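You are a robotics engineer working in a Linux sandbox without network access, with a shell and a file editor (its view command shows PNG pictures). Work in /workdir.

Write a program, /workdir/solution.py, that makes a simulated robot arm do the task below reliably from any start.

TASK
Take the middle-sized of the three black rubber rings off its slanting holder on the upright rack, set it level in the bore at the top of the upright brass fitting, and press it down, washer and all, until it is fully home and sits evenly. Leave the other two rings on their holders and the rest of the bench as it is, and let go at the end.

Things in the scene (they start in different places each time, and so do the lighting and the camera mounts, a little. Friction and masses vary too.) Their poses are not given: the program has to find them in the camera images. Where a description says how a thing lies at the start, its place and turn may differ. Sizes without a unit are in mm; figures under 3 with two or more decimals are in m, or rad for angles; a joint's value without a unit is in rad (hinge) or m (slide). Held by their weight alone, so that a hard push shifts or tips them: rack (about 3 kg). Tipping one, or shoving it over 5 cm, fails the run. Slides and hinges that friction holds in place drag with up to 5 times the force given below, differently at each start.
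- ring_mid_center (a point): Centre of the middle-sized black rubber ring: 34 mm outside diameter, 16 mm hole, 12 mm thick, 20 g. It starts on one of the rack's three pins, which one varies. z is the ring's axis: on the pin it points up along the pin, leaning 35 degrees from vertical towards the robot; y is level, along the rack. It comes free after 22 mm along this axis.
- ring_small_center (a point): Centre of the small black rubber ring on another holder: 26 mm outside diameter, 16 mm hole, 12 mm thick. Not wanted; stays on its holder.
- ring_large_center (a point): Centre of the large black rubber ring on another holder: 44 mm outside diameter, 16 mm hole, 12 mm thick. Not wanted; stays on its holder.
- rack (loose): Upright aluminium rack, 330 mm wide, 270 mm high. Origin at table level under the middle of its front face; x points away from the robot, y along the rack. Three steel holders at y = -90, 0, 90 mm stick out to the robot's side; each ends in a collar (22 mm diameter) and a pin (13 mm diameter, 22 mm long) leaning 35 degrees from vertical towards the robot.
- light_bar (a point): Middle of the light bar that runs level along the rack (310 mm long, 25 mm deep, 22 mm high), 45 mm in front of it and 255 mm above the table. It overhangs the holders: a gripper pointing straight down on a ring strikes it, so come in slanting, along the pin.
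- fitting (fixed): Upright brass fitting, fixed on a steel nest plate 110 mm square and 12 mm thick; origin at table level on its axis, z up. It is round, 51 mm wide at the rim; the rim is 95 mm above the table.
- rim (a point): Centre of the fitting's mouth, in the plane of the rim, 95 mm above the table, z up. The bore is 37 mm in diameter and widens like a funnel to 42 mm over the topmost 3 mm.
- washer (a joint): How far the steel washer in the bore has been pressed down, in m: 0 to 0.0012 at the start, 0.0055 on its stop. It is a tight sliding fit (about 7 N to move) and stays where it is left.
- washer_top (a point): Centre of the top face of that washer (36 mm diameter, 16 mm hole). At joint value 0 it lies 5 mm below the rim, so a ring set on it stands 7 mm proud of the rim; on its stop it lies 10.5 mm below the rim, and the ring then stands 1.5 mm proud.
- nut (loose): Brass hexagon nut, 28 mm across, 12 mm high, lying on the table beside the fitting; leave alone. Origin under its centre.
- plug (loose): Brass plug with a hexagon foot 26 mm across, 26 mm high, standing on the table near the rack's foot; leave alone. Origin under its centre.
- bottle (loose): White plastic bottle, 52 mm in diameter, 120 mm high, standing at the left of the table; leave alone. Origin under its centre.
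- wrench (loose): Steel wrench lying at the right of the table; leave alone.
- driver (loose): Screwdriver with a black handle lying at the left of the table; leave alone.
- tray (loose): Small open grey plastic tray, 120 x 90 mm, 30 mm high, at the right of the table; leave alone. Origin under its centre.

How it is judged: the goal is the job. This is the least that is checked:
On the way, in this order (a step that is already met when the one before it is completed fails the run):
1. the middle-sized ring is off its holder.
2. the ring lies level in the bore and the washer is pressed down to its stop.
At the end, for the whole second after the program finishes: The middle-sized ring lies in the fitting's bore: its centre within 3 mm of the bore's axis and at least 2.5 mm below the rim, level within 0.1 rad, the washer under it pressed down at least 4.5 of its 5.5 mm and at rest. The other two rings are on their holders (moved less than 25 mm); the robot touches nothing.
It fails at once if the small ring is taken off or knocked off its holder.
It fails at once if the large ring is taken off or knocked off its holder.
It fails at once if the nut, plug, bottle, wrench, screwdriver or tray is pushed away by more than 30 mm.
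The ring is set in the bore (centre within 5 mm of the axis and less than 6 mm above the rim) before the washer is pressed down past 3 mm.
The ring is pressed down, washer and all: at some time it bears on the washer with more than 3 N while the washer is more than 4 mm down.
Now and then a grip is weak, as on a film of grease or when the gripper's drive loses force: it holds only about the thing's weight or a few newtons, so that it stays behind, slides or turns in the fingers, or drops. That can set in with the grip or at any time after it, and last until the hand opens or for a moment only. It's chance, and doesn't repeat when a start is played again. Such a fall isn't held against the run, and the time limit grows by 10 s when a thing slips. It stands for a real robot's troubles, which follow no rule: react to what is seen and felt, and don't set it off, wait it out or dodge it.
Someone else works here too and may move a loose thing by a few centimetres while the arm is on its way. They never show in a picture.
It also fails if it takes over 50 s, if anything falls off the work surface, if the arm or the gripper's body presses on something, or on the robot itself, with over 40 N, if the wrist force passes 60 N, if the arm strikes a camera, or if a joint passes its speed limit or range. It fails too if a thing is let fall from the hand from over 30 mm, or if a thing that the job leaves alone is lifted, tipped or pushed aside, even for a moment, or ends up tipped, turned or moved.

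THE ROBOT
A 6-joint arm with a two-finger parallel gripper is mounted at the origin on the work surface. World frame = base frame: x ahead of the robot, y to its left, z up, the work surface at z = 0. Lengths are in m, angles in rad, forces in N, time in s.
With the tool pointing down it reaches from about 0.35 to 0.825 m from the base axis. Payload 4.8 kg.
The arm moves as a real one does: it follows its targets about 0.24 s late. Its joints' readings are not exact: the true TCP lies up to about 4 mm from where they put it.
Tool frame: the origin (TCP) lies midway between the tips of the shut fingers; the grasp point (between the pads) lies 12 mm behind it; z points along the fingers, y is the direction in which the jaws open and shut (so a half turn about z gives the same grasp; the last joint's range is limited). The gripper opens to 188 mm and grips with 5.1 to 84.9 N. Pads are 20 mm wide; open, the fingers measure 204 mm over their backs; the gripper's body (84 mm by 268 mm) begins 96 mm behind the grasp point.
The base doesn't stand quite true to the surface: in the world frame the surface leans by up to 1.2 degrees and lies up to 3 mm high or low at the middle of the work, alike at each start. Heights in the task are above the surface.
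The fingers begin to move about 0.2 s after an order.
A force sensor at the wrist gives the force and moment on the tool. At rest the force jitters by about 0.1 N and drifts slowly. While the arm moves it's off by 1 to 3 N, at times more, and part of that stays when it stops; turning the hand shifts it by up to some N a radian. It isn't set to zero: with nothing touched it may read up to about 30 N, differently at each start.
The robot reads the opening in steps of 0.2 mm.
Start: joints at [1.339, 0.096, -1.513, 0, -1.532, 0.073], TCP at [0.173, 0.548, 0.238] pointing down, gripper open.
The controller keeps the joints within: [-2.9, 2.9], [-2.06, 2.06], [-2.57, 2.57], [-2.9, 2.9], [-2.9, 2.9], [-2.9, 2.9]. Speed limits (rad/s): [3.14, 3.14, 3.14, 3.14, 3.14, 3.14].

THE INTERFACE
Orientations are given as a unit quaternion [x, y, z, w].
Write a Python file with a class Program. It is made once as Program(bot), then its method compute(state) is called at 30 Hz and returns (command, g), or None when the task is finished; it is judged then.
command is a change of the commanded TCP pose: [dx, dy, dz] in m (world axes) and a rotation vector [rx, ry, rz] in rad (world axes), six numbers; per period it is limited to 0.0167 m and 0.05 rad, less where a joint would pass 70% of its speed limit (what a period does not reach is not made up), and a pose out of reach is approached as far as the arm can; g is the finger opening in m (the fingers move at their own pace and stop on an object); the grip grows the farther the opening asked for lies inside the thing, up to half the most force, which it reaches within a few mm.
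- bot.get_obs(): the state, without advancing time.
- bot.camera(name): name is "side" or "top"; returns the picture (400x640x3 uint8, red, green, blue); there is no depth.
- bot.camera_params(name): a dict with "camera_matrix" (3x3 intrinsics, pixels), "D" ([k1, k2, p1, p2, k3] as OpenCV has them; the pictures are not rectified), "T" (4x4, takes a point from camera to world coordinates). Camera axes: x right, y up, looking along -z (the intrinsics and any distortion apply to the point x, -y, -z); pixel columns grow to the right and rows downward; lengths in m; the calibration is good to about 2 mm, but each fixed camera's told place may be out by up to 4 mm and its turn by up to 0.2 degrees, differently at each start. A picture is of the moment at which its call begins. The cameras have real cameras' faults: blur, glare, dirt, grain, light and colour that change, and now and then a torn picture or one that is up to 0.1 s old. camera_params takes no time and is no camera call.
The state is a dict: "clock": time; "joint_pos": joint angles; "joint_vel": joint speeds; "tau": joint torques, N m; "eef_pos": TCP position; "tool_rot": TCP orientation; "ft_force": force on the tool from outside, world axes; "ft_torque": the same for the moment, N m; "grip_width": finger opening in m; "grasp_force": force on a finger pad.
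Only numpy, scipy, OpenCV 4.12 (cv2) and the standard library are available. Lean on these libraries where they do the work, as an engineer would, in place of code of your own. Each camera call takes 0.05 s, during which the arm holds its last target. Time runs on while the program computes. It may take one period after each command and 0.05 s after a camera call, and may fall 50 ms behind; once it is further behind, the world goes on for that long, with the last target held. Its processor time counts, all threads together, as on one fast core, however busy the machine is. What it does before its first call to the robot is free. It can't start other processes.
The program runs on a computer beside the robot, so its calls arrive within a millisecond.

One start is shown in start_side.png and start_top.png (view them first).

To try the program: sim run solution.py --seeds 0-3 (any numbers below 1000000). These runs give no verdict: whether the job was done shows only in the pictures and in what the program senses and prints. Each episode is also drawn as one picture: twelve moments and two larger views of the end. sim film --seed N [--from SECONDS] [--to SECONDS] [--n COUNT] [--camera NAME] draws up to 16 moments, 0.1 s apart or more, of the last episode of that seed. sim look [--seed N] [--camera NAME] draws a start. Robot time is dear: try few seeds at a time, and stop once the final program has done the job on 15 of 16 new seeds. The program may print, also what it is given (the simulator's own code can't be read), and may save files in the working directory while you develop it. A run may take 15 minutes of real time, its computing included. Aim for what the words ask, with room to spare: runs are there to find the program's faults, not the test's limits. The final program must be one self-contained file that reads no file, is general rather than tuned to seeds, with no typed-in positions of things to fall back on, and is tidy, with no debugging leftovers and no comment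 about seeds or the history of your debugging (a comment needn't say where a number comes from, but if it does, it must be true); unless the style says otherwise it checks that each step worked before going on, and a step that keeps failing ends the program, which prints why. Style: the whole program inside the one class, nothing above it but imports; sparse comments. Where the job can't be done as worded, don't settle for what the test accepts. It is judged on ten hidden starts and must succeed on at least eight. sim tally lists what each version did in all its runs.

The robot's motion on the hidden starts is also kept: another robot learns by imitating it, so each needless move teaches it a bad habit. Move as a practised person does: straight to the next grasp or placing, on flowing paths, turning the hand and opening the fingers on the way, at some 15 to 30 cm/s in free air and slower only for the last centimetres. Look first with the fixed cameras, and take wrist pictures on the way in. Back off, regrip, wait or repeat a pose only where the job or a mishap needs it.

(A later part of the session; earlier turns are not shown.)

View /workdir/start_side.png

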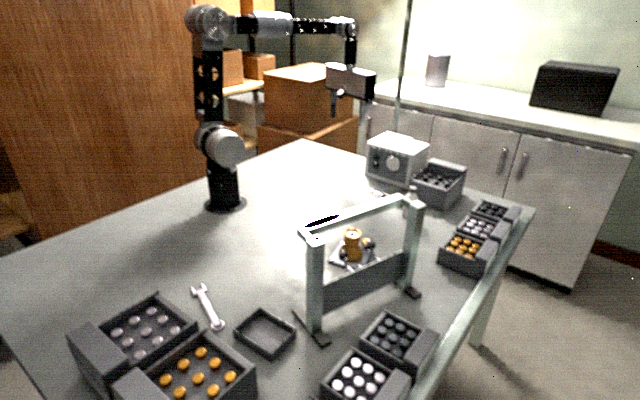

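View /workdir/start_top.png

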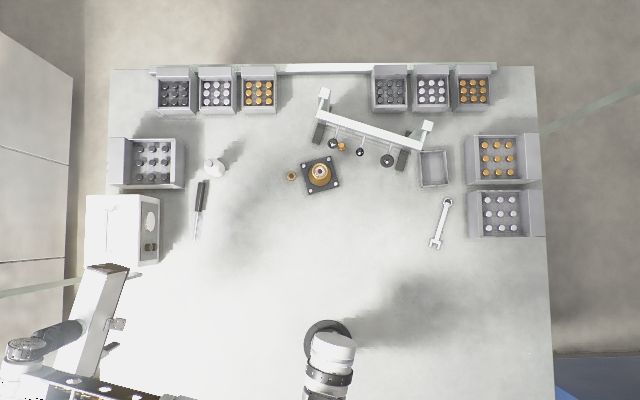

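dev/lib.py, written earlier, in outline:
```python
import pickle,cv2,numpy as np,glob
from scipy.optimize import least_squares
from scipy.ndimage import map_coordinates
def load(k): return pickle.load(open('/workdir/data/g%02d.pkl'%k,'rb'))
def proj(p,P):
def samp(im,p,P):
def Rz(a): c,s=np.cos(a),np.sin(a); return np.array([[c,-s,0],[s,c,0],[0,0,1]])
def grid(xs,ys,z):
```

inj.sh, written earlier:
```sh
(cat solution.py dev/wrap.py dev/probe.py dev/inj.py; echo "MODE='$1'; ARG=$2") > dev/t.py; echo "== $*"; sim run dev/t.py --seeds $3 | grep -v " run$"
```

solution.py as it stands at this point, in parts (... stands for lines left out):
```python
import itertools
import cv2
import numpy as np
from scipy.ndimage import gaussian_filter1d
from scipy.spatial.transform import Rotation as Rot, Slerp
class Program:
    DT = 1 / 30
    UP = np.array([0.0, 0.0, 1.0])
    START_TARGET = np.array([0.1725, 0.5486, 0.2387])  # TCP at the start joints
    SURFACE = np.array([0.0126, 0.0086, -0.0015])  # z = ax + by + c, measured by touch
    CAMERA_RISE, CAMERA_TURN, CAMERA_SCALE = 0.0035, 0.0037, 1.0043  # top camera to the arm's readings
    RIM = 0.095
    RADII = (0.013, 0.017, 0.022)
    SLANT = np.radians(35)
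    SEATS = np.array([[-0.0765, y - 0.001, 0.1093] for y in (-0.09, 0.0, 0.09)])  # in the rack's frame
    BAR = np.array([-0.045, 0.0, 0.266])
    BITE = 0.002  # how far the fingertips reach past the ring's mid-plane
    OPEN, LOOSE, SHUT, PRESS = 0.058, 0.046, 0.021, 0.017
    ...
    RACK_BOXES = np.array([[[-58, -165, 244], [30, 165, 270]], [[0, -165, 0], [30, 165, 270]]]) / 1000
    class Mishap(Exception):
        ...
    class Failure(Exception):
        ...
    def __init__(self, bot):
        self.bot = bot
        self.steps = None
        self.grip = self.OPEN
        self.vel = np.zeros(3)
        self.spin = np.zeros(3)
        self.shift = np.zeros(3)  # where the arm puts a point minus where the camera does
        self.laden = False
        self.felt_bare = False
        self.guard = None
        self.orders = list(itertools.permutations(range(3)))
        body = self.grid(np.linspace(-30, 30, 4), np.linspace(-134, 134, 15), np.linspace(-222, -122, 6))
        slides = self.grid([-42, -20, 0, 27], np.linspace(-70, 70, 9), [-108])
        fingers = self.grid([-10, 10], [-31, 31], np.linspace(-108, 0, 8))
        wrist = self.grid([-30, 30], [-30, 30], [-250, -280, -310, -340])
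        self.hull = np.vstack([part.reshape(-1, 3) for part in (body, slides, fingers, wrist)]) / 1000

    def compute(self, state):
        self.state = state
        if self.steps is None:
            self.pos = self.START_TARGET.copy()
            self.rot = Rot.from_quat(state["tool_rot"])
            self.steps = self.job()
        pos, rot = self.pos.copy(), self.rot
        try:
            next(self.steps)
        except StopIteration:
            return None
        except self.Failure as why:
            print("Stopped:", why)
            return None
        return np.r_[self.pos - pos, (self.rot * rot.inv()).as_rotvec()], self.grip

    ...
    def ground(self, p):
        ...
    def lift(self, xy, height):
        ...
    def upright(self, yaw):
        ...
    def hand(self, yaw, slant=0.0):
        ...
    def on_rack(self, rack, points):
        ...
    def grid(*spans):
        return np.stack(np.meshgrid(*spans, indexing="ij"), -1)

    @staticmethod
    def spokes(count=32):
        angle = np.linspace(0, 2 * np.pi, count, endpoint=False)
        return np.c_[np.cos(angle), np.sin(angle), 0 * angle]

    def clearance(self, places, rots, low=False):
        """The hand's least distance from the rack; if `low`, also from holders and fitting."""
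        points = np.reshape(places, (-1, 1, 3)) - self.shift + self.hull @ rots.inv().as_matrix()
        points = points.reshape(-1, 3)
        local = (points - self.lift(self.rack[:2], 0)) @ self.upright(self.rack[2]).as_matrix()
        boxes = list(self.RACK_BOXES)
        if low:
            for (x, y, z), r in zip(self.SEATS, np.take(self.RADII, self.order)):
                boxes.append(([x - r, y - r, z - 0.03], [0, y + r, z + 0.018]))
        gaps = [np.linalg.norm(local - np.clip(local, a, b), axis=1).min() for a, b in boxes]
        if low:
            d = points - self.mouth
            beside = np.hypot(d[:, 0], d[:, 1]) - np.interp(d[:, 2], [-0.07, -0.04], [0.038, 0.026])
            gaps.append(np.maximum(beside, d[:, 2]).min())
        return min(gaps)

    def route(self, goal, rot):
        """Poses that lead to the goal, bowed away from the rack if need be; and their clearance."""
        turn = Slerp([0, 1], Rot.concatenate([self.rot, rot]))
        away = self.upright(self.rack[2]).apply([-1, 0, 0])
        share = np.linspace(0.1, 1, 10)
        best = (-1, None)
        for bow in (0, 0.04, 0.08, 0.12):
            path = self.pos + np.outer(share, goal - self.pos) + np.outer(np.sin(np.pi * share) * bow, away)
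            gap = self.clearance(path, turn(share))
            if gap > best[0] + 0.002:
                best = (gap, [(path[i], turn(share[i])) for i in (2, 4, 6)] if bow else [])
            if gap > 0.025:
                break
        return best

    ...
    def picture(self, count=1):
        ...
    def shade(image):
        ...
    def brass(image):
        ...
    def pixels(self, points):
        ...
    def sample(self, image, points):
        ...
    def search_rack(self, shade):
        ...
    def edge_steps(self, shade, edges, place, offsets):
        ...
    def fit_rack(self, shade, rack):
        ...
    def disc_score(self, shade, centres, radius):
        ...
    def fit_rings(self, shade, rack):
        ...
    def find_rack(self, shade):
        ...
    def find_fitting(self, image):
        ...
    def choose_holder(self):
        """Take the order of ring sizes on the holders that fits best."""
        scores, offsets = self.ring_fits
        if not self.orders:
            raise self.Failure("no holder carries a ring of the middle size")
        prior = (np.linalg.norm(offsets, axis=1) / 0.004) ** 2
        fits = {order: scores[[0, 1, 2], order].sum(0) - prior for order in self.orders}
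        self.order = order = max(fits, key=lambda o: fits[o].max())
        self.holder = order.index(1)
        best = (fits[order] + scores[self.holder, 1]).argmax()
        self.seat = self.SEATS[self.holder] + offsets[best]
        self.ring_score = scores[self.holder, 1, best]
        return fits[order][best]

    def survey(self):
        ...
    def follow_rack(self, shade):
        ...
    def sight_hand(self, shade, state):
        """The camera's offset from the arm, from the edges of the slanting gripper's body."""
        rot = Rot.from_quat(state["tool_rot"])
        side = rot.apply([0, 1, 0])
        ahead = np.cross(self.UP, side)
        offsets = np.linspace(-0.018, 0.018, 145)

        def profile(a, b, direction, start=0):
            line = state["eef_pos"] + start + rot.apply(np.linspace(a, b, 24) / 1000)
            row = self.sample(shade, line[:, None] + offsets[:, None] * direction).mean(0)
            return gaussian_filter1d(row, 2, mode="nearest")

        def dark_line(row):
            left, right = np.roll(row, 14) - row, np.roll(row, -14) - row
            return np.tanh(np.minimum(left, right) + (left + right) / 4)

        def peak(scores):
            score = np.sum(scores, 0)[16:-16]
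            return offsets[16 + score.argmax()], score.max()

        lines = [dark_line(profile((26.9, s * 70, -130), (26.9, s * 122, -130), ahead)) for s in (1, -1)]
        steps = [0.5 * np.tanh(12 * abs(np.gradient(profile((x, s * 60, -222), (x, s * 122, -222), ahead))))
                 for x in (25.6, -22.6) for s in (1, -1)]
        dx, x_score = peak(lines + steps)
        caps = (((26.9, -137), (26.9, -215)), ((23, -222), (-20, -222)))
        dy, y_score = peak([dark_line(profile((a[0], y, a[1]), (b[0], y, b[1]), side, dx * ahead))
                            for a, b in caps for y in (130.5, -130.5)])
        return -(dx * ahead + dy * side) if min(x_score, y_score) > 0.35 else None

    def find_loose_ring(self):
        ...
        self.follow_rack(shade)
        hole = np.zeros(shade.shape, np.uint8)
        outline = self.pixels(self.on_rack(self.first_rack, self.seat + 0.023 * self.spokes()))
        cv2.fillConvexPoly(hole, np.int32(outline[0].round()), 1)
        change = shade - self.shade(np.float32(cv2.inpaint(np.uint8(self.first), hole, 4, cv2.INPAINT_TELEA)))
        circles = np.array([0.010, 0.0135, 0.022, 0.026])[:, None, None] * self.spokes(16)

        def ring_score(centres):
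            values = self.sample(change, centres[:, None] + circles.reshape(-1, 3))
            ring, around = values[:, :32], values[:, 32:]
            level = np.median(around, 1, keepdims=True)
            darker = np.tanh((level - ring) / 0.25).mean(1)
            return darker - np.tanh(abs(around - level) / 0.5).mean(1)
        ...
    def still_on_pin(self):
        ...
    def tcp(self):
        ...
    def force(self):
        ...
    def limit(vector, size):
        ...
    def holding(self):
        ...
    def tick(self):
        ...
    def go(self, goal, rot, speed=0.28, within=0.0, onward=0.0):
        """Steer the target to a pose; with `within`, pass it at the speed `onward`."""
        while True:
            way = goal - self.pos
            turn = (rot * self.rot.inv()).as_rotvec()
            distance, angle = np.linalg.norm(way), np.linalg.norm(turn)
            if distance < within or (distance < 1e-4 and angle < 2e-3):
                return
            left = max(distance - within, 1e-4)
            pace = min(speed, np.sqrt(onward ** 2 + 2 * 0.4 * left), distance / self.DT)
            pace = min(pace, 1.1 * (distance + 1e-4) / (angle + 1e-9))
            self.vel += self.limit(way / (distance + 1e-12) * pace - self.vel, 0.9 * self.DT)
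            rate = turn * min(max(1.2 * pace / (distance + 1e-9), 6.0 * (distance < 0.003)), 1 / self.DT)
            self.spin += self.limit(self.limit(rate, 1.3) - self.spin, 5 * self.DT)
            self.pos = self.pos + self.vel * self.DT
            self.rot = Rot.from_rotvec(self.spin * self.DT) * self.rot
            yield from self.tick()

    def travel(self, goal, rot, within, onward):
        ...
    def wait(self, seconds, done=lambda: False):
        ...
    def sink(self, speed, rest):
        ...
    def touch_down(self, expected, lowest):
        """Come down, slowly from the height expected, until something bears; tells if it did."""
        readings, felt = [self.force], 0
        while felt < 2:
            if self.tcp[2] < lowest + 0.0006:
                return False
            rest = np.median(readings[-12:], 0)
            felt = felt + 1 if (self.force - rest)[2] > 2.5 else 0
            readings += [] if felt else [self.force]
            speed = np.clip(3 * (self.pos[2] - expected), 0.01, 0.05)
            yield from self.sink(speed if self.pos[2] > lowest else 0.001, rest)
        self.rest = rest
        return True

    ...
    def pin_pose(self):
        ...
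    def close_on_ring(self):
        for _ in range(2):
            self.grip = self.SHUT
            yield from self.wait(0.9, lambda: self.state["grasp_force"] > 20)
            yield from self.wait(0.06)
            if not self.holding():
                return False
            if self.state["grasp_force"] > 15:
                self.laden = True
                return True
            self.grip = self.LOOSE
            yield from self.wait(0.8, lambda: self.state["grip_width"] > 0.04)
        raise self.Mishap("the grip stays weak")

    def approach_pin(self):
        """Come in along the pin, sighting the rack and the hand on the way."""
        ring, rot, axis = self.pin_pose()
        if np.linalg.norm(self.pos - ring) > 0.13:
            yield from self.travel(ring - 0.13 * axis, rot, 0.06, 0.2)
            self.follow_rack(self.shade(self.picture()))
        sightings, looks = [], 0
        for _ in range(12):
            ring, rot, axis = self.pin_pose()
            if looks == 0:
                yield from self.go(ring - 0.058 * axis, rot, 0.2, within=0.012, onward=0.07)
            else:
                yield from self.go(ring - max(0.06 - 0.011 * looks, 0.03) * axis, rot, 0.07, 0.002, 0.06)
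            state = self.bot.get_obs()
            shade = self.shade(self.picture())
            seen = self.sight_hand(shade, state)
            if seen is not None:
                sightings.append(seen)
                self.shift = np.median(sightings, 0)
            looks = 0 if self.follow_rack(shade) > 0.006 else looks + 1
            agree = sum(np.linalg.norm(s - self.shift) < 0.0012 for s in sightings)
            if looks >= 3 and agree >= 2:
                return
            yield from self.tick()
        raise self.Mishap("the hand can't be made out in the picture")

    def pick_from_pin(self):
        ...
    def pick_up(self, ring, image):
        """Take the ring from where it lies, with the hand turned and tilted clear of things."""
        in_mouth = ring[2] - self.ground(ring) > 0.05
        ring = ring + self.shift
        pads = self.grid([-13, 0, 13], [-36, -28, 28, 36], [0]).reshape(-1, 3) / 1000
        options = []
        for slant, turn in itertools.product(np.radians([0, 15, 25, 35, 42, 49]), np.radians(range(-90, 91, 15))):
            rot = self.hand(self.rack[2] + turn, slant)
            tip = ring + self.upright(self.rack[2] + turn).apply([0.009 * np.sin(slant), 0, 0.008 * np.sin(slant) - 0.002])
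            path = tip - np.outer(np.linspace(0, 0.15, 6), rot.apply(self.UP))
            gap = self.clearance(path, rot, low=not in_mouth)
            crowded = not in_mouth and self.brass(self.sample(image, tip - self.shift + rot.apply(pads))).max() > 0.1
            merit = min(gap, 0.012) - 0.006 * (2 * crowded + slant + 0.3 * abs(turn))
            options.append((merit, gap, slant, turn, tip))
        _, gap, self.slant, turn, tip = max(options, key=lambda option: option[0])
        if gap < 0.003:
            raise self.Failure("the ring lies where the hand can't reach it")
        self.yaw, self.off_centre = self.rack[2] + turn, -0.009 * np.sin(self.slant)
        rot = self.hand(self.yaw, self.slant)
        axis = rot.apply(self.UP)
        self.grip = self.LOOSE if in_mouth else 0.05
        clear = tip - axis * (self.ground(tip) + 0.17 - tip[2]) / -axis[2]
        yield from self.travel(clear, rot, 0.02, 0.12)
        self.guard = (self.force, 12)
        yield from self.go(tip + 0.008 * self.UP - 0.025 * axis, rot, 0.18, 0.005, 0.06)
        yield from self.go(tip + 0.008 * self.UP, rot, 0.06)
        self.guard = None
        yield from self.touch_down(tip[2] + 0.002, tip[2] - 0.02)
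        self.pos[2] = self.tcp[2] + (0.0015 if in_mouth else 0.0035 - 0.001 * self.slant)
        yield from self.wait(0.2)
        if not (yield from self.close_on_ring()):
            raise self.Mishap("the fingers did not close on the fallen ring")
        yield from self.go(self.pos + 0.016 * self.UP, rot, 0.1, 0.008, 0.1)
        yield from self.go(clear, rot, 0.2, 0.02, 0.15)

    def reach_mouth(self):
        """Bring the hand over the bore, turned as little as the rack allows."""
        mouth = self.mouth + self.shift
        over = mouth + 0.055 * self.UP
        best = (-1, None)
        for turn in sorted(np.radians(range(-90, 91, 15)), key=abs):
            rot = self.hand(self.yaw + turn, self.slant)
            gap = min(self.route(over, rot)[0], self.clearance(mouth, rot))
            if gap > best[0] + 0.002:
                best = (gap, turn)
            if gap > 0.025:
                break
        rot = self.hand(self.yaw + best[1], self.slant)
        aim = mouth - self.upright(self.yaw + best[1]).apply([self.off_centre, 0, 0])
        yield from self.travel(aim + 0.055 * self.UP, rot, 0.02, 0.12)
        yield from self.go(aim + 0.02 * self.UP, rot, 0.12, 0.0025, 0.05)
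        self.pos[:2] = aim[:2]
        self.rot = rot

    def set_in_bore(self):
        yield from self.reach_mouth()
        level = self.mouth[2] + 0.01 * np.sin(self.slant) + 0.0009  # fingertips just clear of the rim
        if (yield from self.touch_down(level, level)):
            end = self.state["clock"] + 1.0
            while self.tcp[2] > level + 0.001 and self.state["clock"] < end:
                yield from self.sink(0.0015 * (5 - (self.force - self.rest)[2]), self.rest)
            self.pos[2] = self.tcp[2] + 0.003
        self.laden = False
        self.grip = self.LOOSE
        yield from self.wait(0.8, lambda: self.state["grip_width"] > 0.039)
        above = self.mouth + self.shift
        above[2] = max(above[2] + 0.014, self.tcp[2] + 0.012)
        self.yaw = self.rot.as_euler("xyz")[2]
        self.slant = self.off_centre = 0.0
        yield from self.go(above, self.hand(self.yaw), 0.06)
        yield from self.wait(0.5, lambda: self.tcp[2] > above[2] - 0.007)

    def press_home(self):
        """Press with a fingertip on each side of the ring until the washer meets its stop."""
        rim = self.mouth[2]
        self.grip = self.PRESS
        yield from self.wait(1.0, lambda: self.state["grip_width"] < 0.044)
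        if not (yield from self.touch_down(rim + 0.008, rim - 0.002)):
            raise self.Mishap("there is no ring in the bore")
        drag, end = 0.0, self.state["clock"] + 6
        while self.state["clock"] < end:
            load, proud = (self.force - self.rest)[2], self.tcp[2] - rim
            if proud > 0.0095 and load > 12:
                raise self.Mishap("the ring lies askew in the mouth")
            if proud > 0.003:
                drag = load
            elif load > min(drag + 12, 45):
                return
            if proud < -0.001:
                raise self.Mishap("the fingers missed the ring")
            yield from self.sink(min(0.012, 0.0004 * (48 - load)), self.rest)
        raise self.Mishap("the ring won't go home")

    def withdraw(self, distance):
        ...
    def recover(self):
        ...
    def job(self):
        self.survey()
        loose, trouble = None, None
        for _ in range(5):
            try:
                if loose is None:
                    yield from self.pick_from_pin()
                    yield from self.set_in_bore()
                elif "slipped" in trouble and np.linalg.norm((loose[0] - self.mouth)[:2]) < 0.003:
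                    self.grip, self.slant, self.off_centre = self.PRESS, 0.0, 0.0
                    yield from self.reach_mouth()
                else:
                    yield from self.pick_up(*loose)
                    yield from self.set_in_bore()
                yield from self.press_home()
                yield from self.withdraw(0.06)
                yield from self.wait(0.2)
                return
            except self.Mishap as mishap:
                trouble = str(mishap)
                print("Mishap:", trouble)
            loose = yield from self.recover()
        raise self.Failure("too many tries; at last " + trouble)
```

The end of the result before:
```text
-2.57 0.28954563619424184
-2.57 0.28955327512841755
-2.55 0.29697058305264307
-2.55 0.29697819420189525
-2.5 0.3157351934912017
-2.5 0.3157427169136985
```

```bash
cd /workdir; python3 - <<'E'
s=open('solution.py').read()
def rep(a,b):
    global s
    assert s.count(a)==1,a
    s=s.replace(a,b)
rep('''    SURFACE =''','''    SHOULDER, TOOL_LENGTH, FOLDED = 0.2439, 0.3692, 0.292  # FOLDED: wrist to shoulder near the elbow's limit
    SURFACE =''')
rep('''    def clearance(self, places, rots, low=False):
        """The hand's least distance from the rack; if `low`, also from holders and fitting."""
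''','''    def wrist(self, places, rots):
        """From the shoulder to the wrist."""
        return places - rots.apply(self.UP) * self.TOOL_LENGTH - self.SHOULDER * self.UP

    def clearance(self, places, rots, low=False):
        """The hand's least room to the rack and the elbow's limit; if `low`, also to holders and fitting."""
''')
rep('''for a, b in boxes]
''','''for a, b in boxes]
        gaps.append(4 * (np.linalg.norm(self.wrist(places, rots), axis=-1).min() - self.FOLDED))
''')
rep('''            return None
        return np.r_[''','''            return None
        wrist = self.wrist(self.pos, self.rot)
        self.pos = self.pos + wrist * max(self.FOLDED / np.linalg.norm(wrist) - 1, 0)
        return np.r_[''')
rep('''        while True:
            way''','''        for _ in range(240):
            way''')
rep('''            self.rot = Rot.from_rotvec(self.spin * self.DT) * self.rot
            yield from self.tick()
''','''            self.rot = Rot.from_rotvec(self.spin * self.DT) * self.rot
            yield from self.tick()
        raise self.Failure("a pose is out of the arm's reach")
''')
rep('''        readings, felt = [self.force], 0
        while felt < 2:
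''','''        readings, felt = [self.force], 0
        end = self.state["clock"] + 6
        while felt < 2:
            if self.state["clock"] > end:
                raise self.Failure("the arm does not follow on the way down")
''')
rep("yield from self.touch_down(tip[2] + 0.002, tip[2] - 0.02)\n        self.pos[2] = self.tcp[2] + (0.0015 if in_mouth else 0.0035 - 0.001 * self.slant)\n",
'''lowest = self.mouth[2] + 0.01 * np.sin(self.slant) + 0.0005 if in_mouth else tip[2] - 0.02
        if (yield from self.touch_down(tip[2] + 0.002, lowest)):
            self.pos[2] = self.tcp[2] + 0.004
''')
rep("self.grip = self.LOOSE if in_mouth else 0.05","self.grip = 0.05")
rep('''        above = self.mouth + self.shift
        above[2] = max(above[2] + 0.014, self.tcp[2] + 0.012)
        self.yaw = self.rot.as_euler("xyz")[2]
        self.slant = self.off_centre = 0.0
        yield from self.go(above, self.hand(self.yaw), 0.06)
        yield from self.wait(0.5, lambda: self.tcp[2] > above[2] - 0.007)
''','''        if self.slant:
            yield from self.go(self.pos + 0.06 * self.UP, self.rot, 0.12, 0.015, 0.1)
            yield from self.reach_to_press()
        else:
            above = self.mouth + self.shift
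            above[2] = max(above[2] + 0.014, self.tcp[2] + 0.012)
            yield from self.go(above, self.rot, 0.06)
            yield from self.wait(0.5, lambda: self.tcp[2] > above[2] - 0.007)

    def reach_to_press(self):
        self.grip, self.slant, self.off_centre = self.PRESS, 0.0, 0.0
        yield from self.reach_mouth()
''')
rep('''        rot = self.hand(self.yaw + best[1], self.slant)
        aim = mouth - self.upright(self.yaw + best[1]).apply''','''        if best[0] < 0.003:
            raise self.Failure("the hand has no room over the fitting")
        self.yaw += best[1]
        rot = self.hand(self.yaw, self.slant)
        aim = mouth - self.upright(self.yaw).apply''')
rep("        best = (-1, None)\n        for bow","        best = (-np.inf, None)\n        for bow")
rep("        best = (-1, None)\n        for turn","        best = (-np.inf, None)\n        for turn")
rep('''        drag, end = 0.0, self.state["clock"] + 6
        while self.state["clock"] < end:
            load, proud = (self.force - self.rest)[2], self.tcp[2] - rim
            if proud > 0.0095 and load > 12:
''','''        drag, strained = 35.0, 0
        for _ in range(200):
            load, proud = (self.force - self.rest)[2], self.tcp[2] - rim
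            strained += load > 45
            if strained > 20:
                break
            if proud > 0.0082 and load > 15:
''')
rep("            elif load > min(drag + 12, 45):","            elif proud < 0.0025 and load > min(drag + 12, 44):")
rep('''        rim = self.mouth[2]
        self.grip = self.PRESS
''','''        rim = self.mouth[2]
        self.grip, self.pressed = self.PRESS, True
''')
rep('''        self.laden = False
        self.felt_bare = False
''','''        self.laden = self.pressed = self.felt_bare = False
''')
rep('''                self.laden = True
''','''                self.laden, self.pressed = True, False
''')
rep('''                elif "slipped" in trouble and np.linalg.norm((loose[0] - self.mouth)[:2]) < 0.003:
                    self.grip, self.slant, self.off_centre = self.PRESS, 0.0, 0.0
                    yield from self.reach_mouth()
''','''                elif not self.pressed and np.linalg.norm((loose[0] - self.mouth)[:2]) < 0.003:
                    yield from self.reach_to_press()
''')
rep('''            raise self.Mishap("the fingers did not close on the fallen ring")''','''            self.pressed = False
            raise self.Mishap("the fingers did not close on the fallen ring")''')
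open('solution.py','w').write(s)
E
sh dev/inj.sh pin 0.02 29; sh dev/inj.sh tilt 0.45 39;  sh dev/inj.sh near 0.11 38; sh dev/inj.sh pin 0.03 40
```

```text
== pin 0.02 29
seed 29: ran (14.8 s, 0.2 s of it while the program computed)
  peaks (forces smoothed over 0.04 s; joint_speed as a share of its limit): {'wrist_N': 2.68, 'joint_speed': 0.37}
  printed:
    5.3 shift [ 1.5 -0.2  0. ] tcp-ring [0.  0.1 2. ] [-0.4  0.  -1.9] 0.032283 seat [0. 0. 0.]
    inject 5.7667
    Mishap: the ring slipped from the fingers
    9.8 shift [ 2.3 -0.3  0. ] tcp-ring [-0.1  0.1  2.2] [-0.2  0.  -0.4] 0.0211 seat [0. 0. 0.]
    Mishap: the fingers did not close on the middle-sized ring
    13.2 loose [ 0.5852     -0.033       0.01158972] [0.4235    0.045     0.0992231]
    Stopped: the ring lies where the hand can't reach it
    log 11994
seed 29 drawn, picture: /workdir/pics/film_63_29.png
== tilt 0.45 39
seed 39: ran (13.31 s, 0.12 s of it while the program computed)
  peaks (forces smoothed over 0.04 s; joint_speed as a share of its limit): {'wrist_N': 29.98, 'joint_speed': 0.36}
  printed:
    5.3 shift [1.5 0.8 0. ] tcp-ring [0.  0.1 2. ] [-0.6  0.4 -2.1] 0.032494 seat [0. 0. 0.]
    7.7 touch False [0.1 0.3 5.7]
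    10.3 touch True [1.2 0.  6.4]
    11.0 home [1.3 0.1 1.2] [-5.3 -0.  24.1]
    log 19517
seed 39 drawn, picture: /workdir/pics/film_64_39.png
== near 0.11 38
seed 38: ran (25.58 s, 0.48 s of it while the program computed)
  peaks (forces smoothed over 0.04 s; joint_speed as a share of its limit): {'wrist_N': 29.96, 'joint_speed': 0.64}
  printed:
    5.7 shift [-0.6 -1.1 -0. ] tcp-ring [0.  0.1 2. ] [-0.8 -0.5 -2.4] 0.032283 seat [ 0.  -0.5  0. ]
    inject 6.4417
    Mishap: the ring slipped from the fingers
    9.5 loose [ 0.5558     -0.1242      0.01043496] [ 0.472      -0.04175     0.09908815]
    15.3 touch True [ 89.5 -78.3 -87.7]
    15.9 shift [-0.6 -1.1 -0. ] tcp-ring [-59.9  -2.1  82.7] [-3.3  1.9  5. ] 0.032283 seat [ 0.  -0.5  0. ]
    19.6 touch False [5.5 4.  8.9]
    22.6 touch True [ 0.9 -0.1  6.4]
    23.3 home [ 1.  -0.1  1.2] [-5.1  2.  24.1]
    log 19972
seed 38 drawn, picture: /workdir/pics/film_65_38.png
== pin 0.03 40
seed 40: ran (42.36 s, 0.46 s of it while the program computed)
  peaks (forces smoothed over 0.04 s; joint_speed as a share of its limit): {'wrist_N': 27.26, 'joint_speed': 0.45}
  printed:
    4.7 shift [7.  3.2 0. ] tcp-ring [0.  0.1 2. ] [ 0.1  0.3 -1.3] 0.032283 seat [0. 0. 0.]
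    inject 5.325
    Mishap: the ring slipped from the fingers
    8.2 loose [0.563      0.1416     0.01281156] [ 0.454     -0.1435     0.0979863]
    12.7 touch True [114.9 285.7 -85.5]
    13.3 shift [7.  3.2 0. ] tcp-ring [-56.2  51.6  86.5] [-1.9 -1.4 11.1] 0.032072 seat [0. 0. 0.]
    16.9 touch False [5.2 0.4 7.1]
    19.2 touch True [ 0.4  0.4 10.2]
    Mishap: the ring lies askew in the mouth
    22.6 loose [ 0.46      -0.1455     0.1020447] [ 0.454     -0.1435     0.0979863]
    26.6 touch False [ 6.1 -2.1  1.1]
    27.2 shift [7.  3.2 0. ] tcp-ring [-129.9  323.6   14.2] [-0.7 -0.3 -3.1] 0.032494 seat [0. 0. 0.]
    Mishap: the ring slipped from the fingers
    30.5 loose [ 0.459     -0.1455     0.1020321] [ 0.454     -0.1435     0.0979863]
    34.5 touch False [ 5.1 -2.1  1.1]
    35.1 shift [7.  3.2 0. ] tcp-ring [-130.8  323.5   14.2] [ 0.1 -0.6 -3.5] 0.032494 seat [0. 0. 0.]
    37.3 touch False [ 0.1 -0.1  1.4]
    39.3 touch True [ 0.5 -0.2  6.7]
    40.1 home [ 0.6 -0.2  1.4] [-3.4  1.5 22.8]
    log 03090
seed 40 drawn, picture: /workdir/pics/film_66_40.png
```

```bash
cd /workdir; python3 - <<'E'
s=open('solution.py').read()
def rep(a,b):
    global s
    assert s.count(a)==1,a
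    s=s.replace(a,b)
rep('''            looks = 0 if self.follow_rack(shade) > 0.006 else looks + 1
''','''            moved = self.follow_rack(shade)
            looks = 0 if moved > 0.006 else looks + 1
''')
rep("if looks >= 3 and agree >= 2:","if looks >= 3 and agree >= 2 and not moved:")
rep('''        yield from self.reach_mouth()
        level =''','''        yield from self.reach_mouth()
        self.laden = False  # from here a slipping ring lands in the funnel, and the press checks it
        level =''')
rep('''        self.laden = False
        self.grip = self.LOOSE
''','''        self.grip = self.LOOSE
''')
open('solution.py','w').write(s)
E
cat > dev/mg.py <<'E'
from lib import *
import sys,os; sys.path.insert(0,'/workdir')
src=open('solution.py').read().replace("        return -(dx * ahead","        self.sc=(x_score,y_score)\n        return -(dx * ahead");exec(src)
np.set_printoptions(precision=1,suppress=True,linewidth=190)
for f in sorted(glob.glob('data/r*.pkl'),key=os.path.getmtime)[-21:]:
    d=pickle.load(open(f,'rb'));p=Program(None);p.cam=d['cam'];sh=p.shade(d['first']);s0,r0=p.find_rack(sh);S=[];sc=[];M=[];RS=[]
    for st,im in d['pics'][2:5]:
        sh=p.shade(im.astype(np.float32));S.append(p.sight_hand(sh,st));sc.append(p.sc);s,r=p.fit_rack(sh,r0);RS.append(s/s0);M.append(np.linalg.norm(p.on_rack(r,d['seat'])-p.on_rack(r0,d['seat'])))
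    print(f[6:11],len(d['pics']),'hand spread',np.ptp(S,axis=0)[:2]*1e3,'min score',np.min(sc,0),'rack %.2f ratio %.2f jitter %.1f'%(s0,min(RS),max(M)*1e3),'fit %.2f ring %.2f'%(p.find_fitting(d['first'])[0],d['ring_score']))
E
python3 dev/mg.py; sed -n '/def choose_holder/,$p' solution.py; awk 'length>110' solution.py | wc -l
```

```text
    def choose_holder(self):
        """Take the order of ring sizes on the holders that fits best."""
        scores, offsets = self.ring_fits
        if not self.orders:
            raise self.Failure("no holder carries a ring of the middle size")
        prior = (np.linalg.norm(offsets, axis=1) / 0.004) ** 2
        fits = {order: scores[[0, 1, 2], order].sum(0) - prior for order in self.orders}
        self.order = order = max(fits, key=lambda o: fits[o].max())
        self.holder = order.index(1)
        best = (fits[order] + scores[self.holder, 1]).argmax()
        self.seat = self.SEATS[self.holder] + offsets[best]
        self.ring_score = scores[self.holder, 1, best]
        return fits[order][best]

    def survey(self):
        self.cam = {key: np.array(self.bot.camera_params("top")[key], float) for key in ("T", "D", "camera_matrix")}
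        self.cam["T"][2, 3] += self.CAMERA_RISE
        self.cam["T"][:3, :3] = Rot.from_euler("z", self.CAMERA_TURN).as_matrix() @ self.cam["T"][:3, :3]
        self.cam["camera_matrix"][:2, :2] /= self.CAMERA_SCALE
        for _ in range(4):
            self.first = self.picture(3)
            shade = self.shade(self.first)
            self.rack_score, self.rack = self.find_rack(shade)
            strength, self.mouth = self.find_fitting(self.first)
            self.first_rack = self.rack
            self.ring_fits = self.fit_rings(shade, self.rack)
            match = self.choose_holder()
            if self.rack_score > 0.4 and strength > 0.04 and match > 0.7:
                return
        raise self.Failure("the rack, its rings or the fitting can't be made out")

    def follow_rack(self, shade):
        """Take up the rack's new pose if it was moved; returns how far the ring's seat went."""
        score, rack = self.fit_rack(shade, self.rack)
        if score < 0.8 * self.rack_score:
            score, rack = self.find_rack(shade)
        moved = np.linalg.norm(self.on_rack(rack, self.seat) - self.on_rack(self.rack, self.seat))
        if moved < 0.002 or score < 0.7 * self.rack_score:
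            return 0.0
        self.rack = rack
        return moved

    def sight_hand(self, shade, state):
        """The camera's offset from the arm, from the edges of the slanting gripper's body."""
        rot = Rot.from_quat(state["tool_rot"])
        side = rot.apply([0, 1, 0])
        ahead = np.cross(self.UP, side)
        offsets = np.linspace(-0.018, 0.018, 145)

        def profile(a, b, direction, start=0):
            line = state["eef_pos"] + start + rot.apply(np.linspace(a, b, 24) / 1000)
            row = self.sample(shade, line[:, None] + offsets[:, None] * direction).mean(0)
            return gaussian_filter1d(row, 2, mode="nearest")

        def dark_line(row):
            left, right = np.roll(row, 14) - row, np.roll(row, -14) - row
            return np.tanh(np.minimum(left, right) + (left + right) / 4)

        def peak(scores):
            score = np.sum(scores, 0)[16:-16]
            return offsets[16 + score.argmax()], score.max()

        lines = [dark_line(profile((26.9, s * 70, -130), (26.9, s * 122, -130), ahead)) for s in (1, -1)]
        steps = [0.5 * np.tanh(12 * abs(np.gradient(profile((x, s * 60, -222), (x, s * 122, -222), ahead))))
                 for x in (25.6, -22.6) for s in (1, -1)]
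        dx, x_score = peak(lines + steps)
        caps = (((26.9, -137), (26.9, -215)), ((23, -222), (-20, -222)))
        dy, y_score = peak([dark_line(profile((a[0], y, a[1]), (b[0], y, b[1]), side, dx * ahead))
                            for a, b in caps for y in (130.5, -130.5)])
        return -(dx * ahead + dy * side) if min(x_score, y_score) > 0.35 else None

    def find_loose_ring(self):
        """Where a dark ring shows that was not there at first, in the mouth or on the bench."""
        image = self.picture(3)
        shade = self.shade(image)
        self.follow_rack(shade)
        hole = np.zeros(shade.shape, np.uint8)
        outline = self.pixels(self.on_rack(self.first_rack, self.seat + 0.023 * self.spokes()))
        cv2.fillConvexPoly(hole, np.int32(outline[0].round()), 1)
        change = shade - self.shade(np.float32(cv2.inpaint(np.uint8(self.first), hole, 4, cv2.INPAINT_TELEA)))
        circles = np.array([0.010, 0.0135, 0.022, 0.026])[:, None, None] * self.spokes(16)

        def ring_score(centres):
            values = self.sample(change, centres[:, None] + circles.reshape(-1, 3))
            ring, around = values[:, :32], values[:, 32:]
            level = np.median(around, 1, keepdims=True)
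            darker = np.tanh((level - ring) / 0.25).mean(1)
            return darker - np.tanh(abs(around - level) / 0.5).mean(1)

        span = np.linspace(-0.012, 0.012, 25)
        near = self.grid(span, span).reshape(-1, 2)
        centres = self.lift(near + self.mouth[:2], self.RIM + 0.004)
        score = ring_score(centres)
        if score.max() > 0.45:
            return centres[score.argmax()], image

        plane = self.lift(self.grid(np.arange(0.2, 0.8, 0.003), np.arange(-0.45, 0.45, 0.003)), 0.008)
        r = 3 * np.hypot(*np.mgrid[-9:10, -9:10])
        ring, around = (r > 8) & (r < 16), (r > 20) & (r < 27)
        blob = cv2.filter2D(self.sample(change, plane), -1, around / around.sum() - ring / ring.sum())
        peaks = np.argwhere((blob == cv2.dilate(blob, np.ones((9, 9)))) & (blob > 0.04))
        hung = self.on_rack(self.rack, np.delete(self.SEATS, self.holder, 0))
        eye = self.cam["T"][:3, 3]
        hung = eye + (hung - eye) * ((eye[2] - 0.012) / (eye[2] - hung[:, 2:]))
        best = (0.25, None)
        for i, j in sorted(peaks, key=lambda p: -blob[tuple(p)])[:30]:
            on_plate = np.linalg.norm((plane[i, j] - self.mouth)[:2]) < 0.064
            centres = self.lift(near * 0.6 + plane[i, j, :2], 0.018 if on_plate else 0.006)
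            score = ring_score(centres)
            centre = centres[score.argmax()]
            colour = self.brass(self.sample(image, centre + circles[:2])).mean()
            if score.max() > best[0] and colour < 0.08 and np.linalg.norm(hung - centre, axis=1).min() > 0.02:
                best = (score.max(), centre)
        return best[1], image

    def still_on_pin(self):
        shade = self.shade(self.picture(3))
        if self.follow_rack(shade) > 0.004:
            self.felt_bare = False
        span = np.linspace(-0.001, 0.001, 3)
        centres = self.on_rack(self.rack, self.seat + self.grid(span, span, [0]).reshape(-1, 3))
        return not self.felt_bare and self.disc_score(shade, centres, self.RADII[1]).max() > 0.7 * self.ring_score

    # Motion

    @property
    def tcp(self):
        return self.state["eef_pos"]

    @property
    def force(self):
        return self.state["ft_force"]

    @staticmethod
    def limit(vector, size):
        return vector * min(1, size / (np.linalg.norm(vector) + 1e-12))

    def holding(self):
        return 0.0285 < self.state["grip_width"] < 0.038

    def tick(self):
        yield
        if self.laden and not self.holding():
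            raise self.Mishap("the ring slipped from the fingers")
        if self.guard is not None and np.linalg.norm(self.force - self.guard[0]) > self.guard[1]:
            raise self.Mishap("the hand ran into something")

    def go(self, goal, rot, speed=0.28, within=0.0, onward=0.0):
        """Steer the target to a pose; with `within`, pass it at the speed `onward`."""
        for _ in range(240):
            way = goal - self.pos
            turn = (rot * self.rot.inv()).as_rotvec()
            distance, angle = np.linalg.norm(way), np.linalg.norm(turn)
            if distance < within or (distance < 1e-4 and angle < 2e-3):
                return
            left = max(distance - within, 1e-4)
            pace = min(speed, np.sqrt(onward ** 2 + 2 * 0.4 * left), distance / self.DT)
            pace = min(pace, 1.1 * (distance + 1e-4) / (angle + 1e-9))
            self.vel += self.limit(way / (distance + 1e-12) * pace - self.vel, 0.9 * self.DT)
            rate = turn * min(max(1.2 * pace / (distance + 1e-9), 6.0 * (distance < 0.003)), 1 / self.DT)
            self.spin += self.limit(self.limit(rate, 1.3) - self.spin, 5 * self.DT)
            self.pos = self.pos + self.vel * self.DT
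            self.rot = Rot.from_rotvec(self.spin * self.DT) * self.rot
            yield from self.tick()
        raise self.Failure("a pose is out of the arm's reach")

    def travel(self, goal, rot, within, onward):
        for place, turned in self.route(goal, rot)[1]:
            yield from self.go(place, turned, within=0.03, onward=0.25)
        yield from self.go(goal, rot, within=within, onward=onward)

    def wait(self, seconds, done=lambda: False):
        self.vel, self.spin = np.zeros(3), np.zeros(3)
        end = self.state["clock"] + seconds
        while self.state["clock"] < end and not done():
            yield from self.tick()

    def sink(self, speed, rest):
        """One period's move straight down, giving way sideways."""
        push = (self.force - rest)[:2]
        give = push - self.limit(push, 1.5)
        self.vel = np.r_[self.limit(0.002 * give, 0.006), -speed]
        self.pos = self.pos + self.vel * self.DT
        yield from self.tick()

    def touch_down(self, expected, lowest):
        """Come down, slowly from the height expected, until something bears; tells if it did."""
        readings, felt = [self.force], 0
        end = self.state["clock"] + 6
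        while felt < 2:
            if self.state["clock"] > end:
                raise self.Failure("the arm does not follow on the way down")
            if self.tcp[2] < lowest + 0.0006:
                return False
            rest = np.median(readings[-12:], 0)
            felt = felt + 1 if (self.force - rest)[2] > 2.5 else 0
            readings += [] if felt else [self.force]
            speed = np.clip(3 * (self.pos[2] - expected), 0.01, 0.05)
            yield from self.sink(speed if self.pos[2] > lowest else 0.001, rest)
        self.rest = rest
        return True

    # The job

    def pin_pose(self):
        rot = self.hand(self.rack[2], self.SLANT)
        return self.on_rack(self.rack, self.seat) + self.shift, rot, rot.apply(self.UP)

    def close_on_ring(self):
        for _ in range(2):
            self.grip = self.SHUT
            yield from self.wait(0.9, lambda: self.state["grasp_force"] > 20)
            yield from self.wait(0.06)
            if not self.holding():
                return False
            if self.state["grasp_force"] > 15:
                self.laden, self.pressed = True, False
                return True
            self.grip = self.LOOSE
            yield from self.wait(0.8, lambda: self.state["grip_width"] > 0.04)
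        raise self.Mishap("the grip stays weak")

    def approach_pin(self):
        """Come in along the pin, sighting the rack and the hand on the way."""
        ring, rot, axis = self.pin_pose()
        if np.linalg.norm(self.pos - ring) > 0.13:
            yield from self.travel(ring - 0.13 * axis, rot, 0.06, 0.2)
            self.follow_rack(self.shade(self.picture()))
        sightings, looks = [], 0
        for _ in range(12):
            ring, rot, axis = self.pin_pose()
            if looks == 0:
                yield from self.go(ring - 0.058 * axis, rot, 0.2, within=0.012, onward=0.07)
            else:
                yield from self.go(ring - max(0.06 - 0.011 * looks, 0.03) * axis, rot, 0.07, 0.002, 0.06)
            state = self.bot.get_obs()
            shade = self.shade(self.picture())
            seen = self.sight_hand(shade, state)
            if seen is not None:
                sightings.append(seen)
                self.shift = np.median(sightings, 0)
            moved = self.follow_rack(shade)
            looks = 0 if moved > 0.006 else looks + 1
            agree = sum(np.linalg.norm(s - self.shift) < 0.0012 for s in sightings)
            if looks >= 3 and agree >= 2 and not moved:
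                return
            yield from self.tick()
        raise self.Mishap("the hand can't be made out in the picture")

    def pick_from_pin(self):
        self.grip = self.OPEN
        yield from self.approach_pin()
        ring, rot, axis = self.pin_pose()
        goal = ring + self.BITE * axis
        self.guard = (self.force, 9)
        yield from self.go(ring - 0.022 * axis, rot, 0.06, 0.003, 0.06)
        yield from self.go(goal, rot, 0.06)
        yield from self.wait(0.5, lambda: np.linalg.norm(self.tcp - goal) < 0.003)
        self.guard = None
        if not (yield from self.close_on_ring()):
            if self.state["grasp_force"] > 15 and self.state["grip_width"] < 0.046:
                size = 2 if self.state["grip_width"] > 0.034 else 0
                self.orders = [order for order in self.orders if order[self.holder] == size]
                self.choose_holder()
            else:
                self.felt_bare = True
            raise self.Mishap("the fingers did not close on the middle-sized ring")
        self.slant, self.yaw = 0.0, self.rack[2]
        self.off_centre = rot.inv().apply(ring - self.tcp)[0]
        self.guard = (self.force, 16)
        yield from self.go(self.pos - 0.06 * axis, rot, 0.09, within=0.022, onward=0.09)
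        self.guard = None

    def pick_up(self, ring, image):
        """Take the ring from where it lies, with the hand turned and tilted clear of things."""
        in_mouth = ring[2] - self.ground(ring) > 0.05
        ring = ring + self.shift
        pads = self.grid([-13, 0, 13], [-36, -28, 28, 36], [0]).reshape(-1, 3) / 1000
        options = []
        for slant, turn in itertools.product(np.radians([0, 15, 25, 35, 42, 49]), np.radians(range(-90, 91, 15))):
            rot = self.hand(self.rack[2] + turn, slant)
            tip = ring + self.upright(self.rack[2] + turn).apply([0.009 * np.sin(slant), 0, 0.008 * np.sin(slant) - 0.002])
            path = tip - np.outer(np.linspace(0, 0.15, 6), rot.apply(self.UP))
            gap = self.clearance(path, rot, low=not in_mouth)
            crowded = not in_mouth and self.brass(self.sample(image, tip - self.shift + rot.apply(pads))).max() > 0.1
            merit = min(gap, 0.012) - 0.006 * (2 * crowded + slant + 0.3 * abs(turn))
            options.append((merit, gap, slant, turn, tip))
        _, gap, self.slant, turn, tip = max(options, key=lambda option: option[0])
        if gap < 0.003:
            raise self.Failure("the ring lies where the hand can't reach it")
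        self.yaw, self.off_centre = self.rack[2] + turn, -0.009 * np.sin(self.slant)
        rot = self.hand(self.yaw, self.slant)
        axis = rot.apply(self.UP)
        self.grip = 0.05
        clear = tip - axis * (self.ground(tip) + 0.17 - tip[2]) / -axis[2]
        yield from self.travel(clear, rot, 0.02, 0.12)
        self.guard = (self.force, 12)
        yield from self.go(tip + 0.008 * self.UP - 0.025 * axis, rot, 0.18, 0.005, 0.06)
        yield from self.go(tip + 0.008 * self.UP, rot, 0.06)
        self.guard = None
        lowest = self.mouth[2] + 0.01 * np.sin(self.slant) + 0.0005 if in_mouth else tip[2] - 0.02
        if (yield from self.touch_down(tip[2] + 0.002, lowest)):
            self.pos[2] = self.tcp[2] + 0.004
        yield from self.wait(0.2)
        if not (yield from self.close_on_ring()):
            self.pressed = False
            raise self.Mishap("the fingers did not close on the fallen ring")
        yield from self.go(self.pos + 0.016 * self.UP, rot, 0.1, 0.008, 0.1)
        yield from self.go(clear, rot, 0.2, 0.02, 0.15)

    def reach_mouth(self):
        """Bring the hand over the bore, turned as little as the rack allows."""
        mouth = self.mouth + self.shift
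        over = mouth + 0.055 * self.UP
        best = (-np.inf, None)
        for turn in sorted(np.radians(range(-90, 91, 15)), key=abs):
            rot = self.hand(self.yaw + turn, self.slant)
            gap = min(self.route(over, rot)[0], self.clearance(mouth, rot))
            if gap > best[0] + 0.002:
                best = (gap, turn)
            if gap > 0.025:
                break
        if best[0] < 0.003:
            raise self.Failure("the hand has no room over the fitting")
        self.yaw += best[1]
        rot = self.hand(self.yaw, self.slant)
        aim = mouth - self.upright(self.yaw).apply([self.off_centre, 0, 0])
        yield from self.travel(aim + 0.055 * self.UP, rot, 0.02, 0.12)
        yield from self.go(aim + 0.02 * self.UP, rot, 0.12, 0.0025, 0.05)
        self.pos[:2] = aim[:2]
        self.rot = rot

    def set_in_bore(self):
        yield from self.reach_mouth()
        self.laden = False  # from here a slipping ring lands in the funnel, and the press checks it
        level = self.mouth[2] + 0.01 * np.sin(self.slant) + 0.0009  # fingertips just clear of the rim
        if (yield from self.touch_down(level, level)):
            end = self.state["clock"] + 1.0
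            while self.tcp[2] > level + 0.001 and self.state["clock"] < end:
                yield from self.sink(0.0015 * (5 - (self.force - self.rest)[2]), self.rest)
            self.pos[2] = self.tcp[2] + 0.003
        self.grip = self.LOOSE
        yield from self.wait(0.8, lambda: self.state["grip_width"] > 0.039)
        if self.slant:
            yield from self.go(self.pos + 0.06 * self.UP, self.rot, 0.12, 0.015, 0.1)
            yield from self.reach_to_press()
        else:
            above = self.mouth + self.shift
            above[2] = max(above[2] + 0.014, self.tcp[2] + 0.012)
            yield from self.go(above, self.rot, 0.06)
            yield from self.wait(0.5, lambda: self.tcp[2] > above[2] - 0.007)

    def reach_to_press(self):
        self.grip, self.slant, self.off_centre = self.PRESS, 0.0, 0.0
        yield from self.reach_mouth()

    def press_home(self):
        """Press with a fingertip on each side of the ring until the washer meets its stop."""
        rim = self.mouth[2]
        self.grip, self.pressed = self.PRESS, True
        yield from self.wait(1.0, lambda: self.state["grip_width"] < 0.044)
        if not (yield from self.touch_down(rim + 0.008, rim - 0.002)):
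            raise self.Mishap("there is no ring in the bore")
        drag, strained = 35.0, 0
        for _ in range(200):
            load, proud = (self.force - self.rest)[2], self.tcp[2] - rim
            strained += load > 45
            if strained > 20:
                break
            if proud > 0.0082 and load > 15:
                raise self.Mishap("the ring lies askew in the mouth")
            if proud > 0.003:
                drag = load
            elif proud < 0.0025 and load > min(drag + 12, 44):
                return
            if proud < -0.001:
                raise self.Mishap("the fingers missed the ring")
            yield from self.sink(min(0.012, 0.0004 * (48 - load)), self.rest)
        raise self.Mishap("the ring won't go home")

    def withdraw(self, distance):
        axis = self.rot.apply(self.UP)
        yield from self.go(self.pos - 0.02 * axis, self.rot, 0.07, 0.006, 0.07)
        yield from self.go(self.tcp - distance * axis, self.rot, 0.2)

    def recover(self):
        """Clear the view and find the ring: None if it is on its pin, else its place and a picture."""
        self.laden, self.guard = False, None
        yield from self.wait(0.05)
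        if self.state["grasp_force"] > 1 and self.grip == self.SHUT:
            self.grip = self.OPEN
            yield from self.wait(0.8, lambda: self.state["grip_width"] > 0.05)
        height = self.tcp[2] - self.ground(self.tcp)
        if height < 0.14:
            yield from self.withdraw((0.155 - height) / -self.rot.apply(self.UP)[2])
        self.grip = self.OPEN
        if np.linalg.norm(self.tcp - self.pin_pose()[0]) < 0.2:
            yield from self.wait(0.3)
            if self.still_on_pin():
                return None
        bearing = np.arctan2(self.tcp[1], self.tcp[0])
        for aside in (max(bearing + 0.6, 0.7), 1.25):
            place = np.array([0.45 * np.cos(aside), 0.45 * np.sin(aside), 0.25])
            yield from self.travel(place, self.hand(aside / 2), 0.0, 0.0)
            yield from self.wait(0.3)
            ring, image = self.find_loose_ring()
            if self.still_on_pin():
                return None
            if ring is not None:
                return ring, image
        raise self.Failure("the ring is nowhere to be seen")

    def job(self):
        self.survey()
        loose, trouble = None, None
        for _ in range(5):
            try:
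                if loose is None:
                    yield from self.pick_from_pin()
                    yield from self.set_in_bore()
                elif not self.pressed and np.linalg.norm((loose[0] - self.mouth)[:2]) < 0.003:
                    yield from self.reach_to_press()
                else:
                    yield from self.pick_up(*loose)
                    yield from self.set_in_bore()
                yield from self.press_home()
                yield from self.withdraw(0.06)
                yield from self.wait(0.2)
                return
            except self.Mishap as mishap:
                trouble = str(mishap)
                print("Mishap:", trouble)
            loose = yield from self.recover()
        raise self.Failure("too many tries; at last " + trouble)
6
Traceback (most recent call last):
  File "/workdir/dev/mg.py", line 9, in <module>
    print(f[6:11],len(d['pics']),'hand spread',np.ptp(S,axis=0)[:2]*1e3,'min score',np.min(sc,0),'rack %.2f ratio %.2f jitter %.1f'%(s0,min(RS),max(M)*1e3),'fit %.2f ring %.2f'%(p.find_fitting(d['first'])[0],d['ring_score']))
                                                                                                                                                                                                                ~^^^^^^^^^^^^^^
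KeyError: 'ring_score'
```

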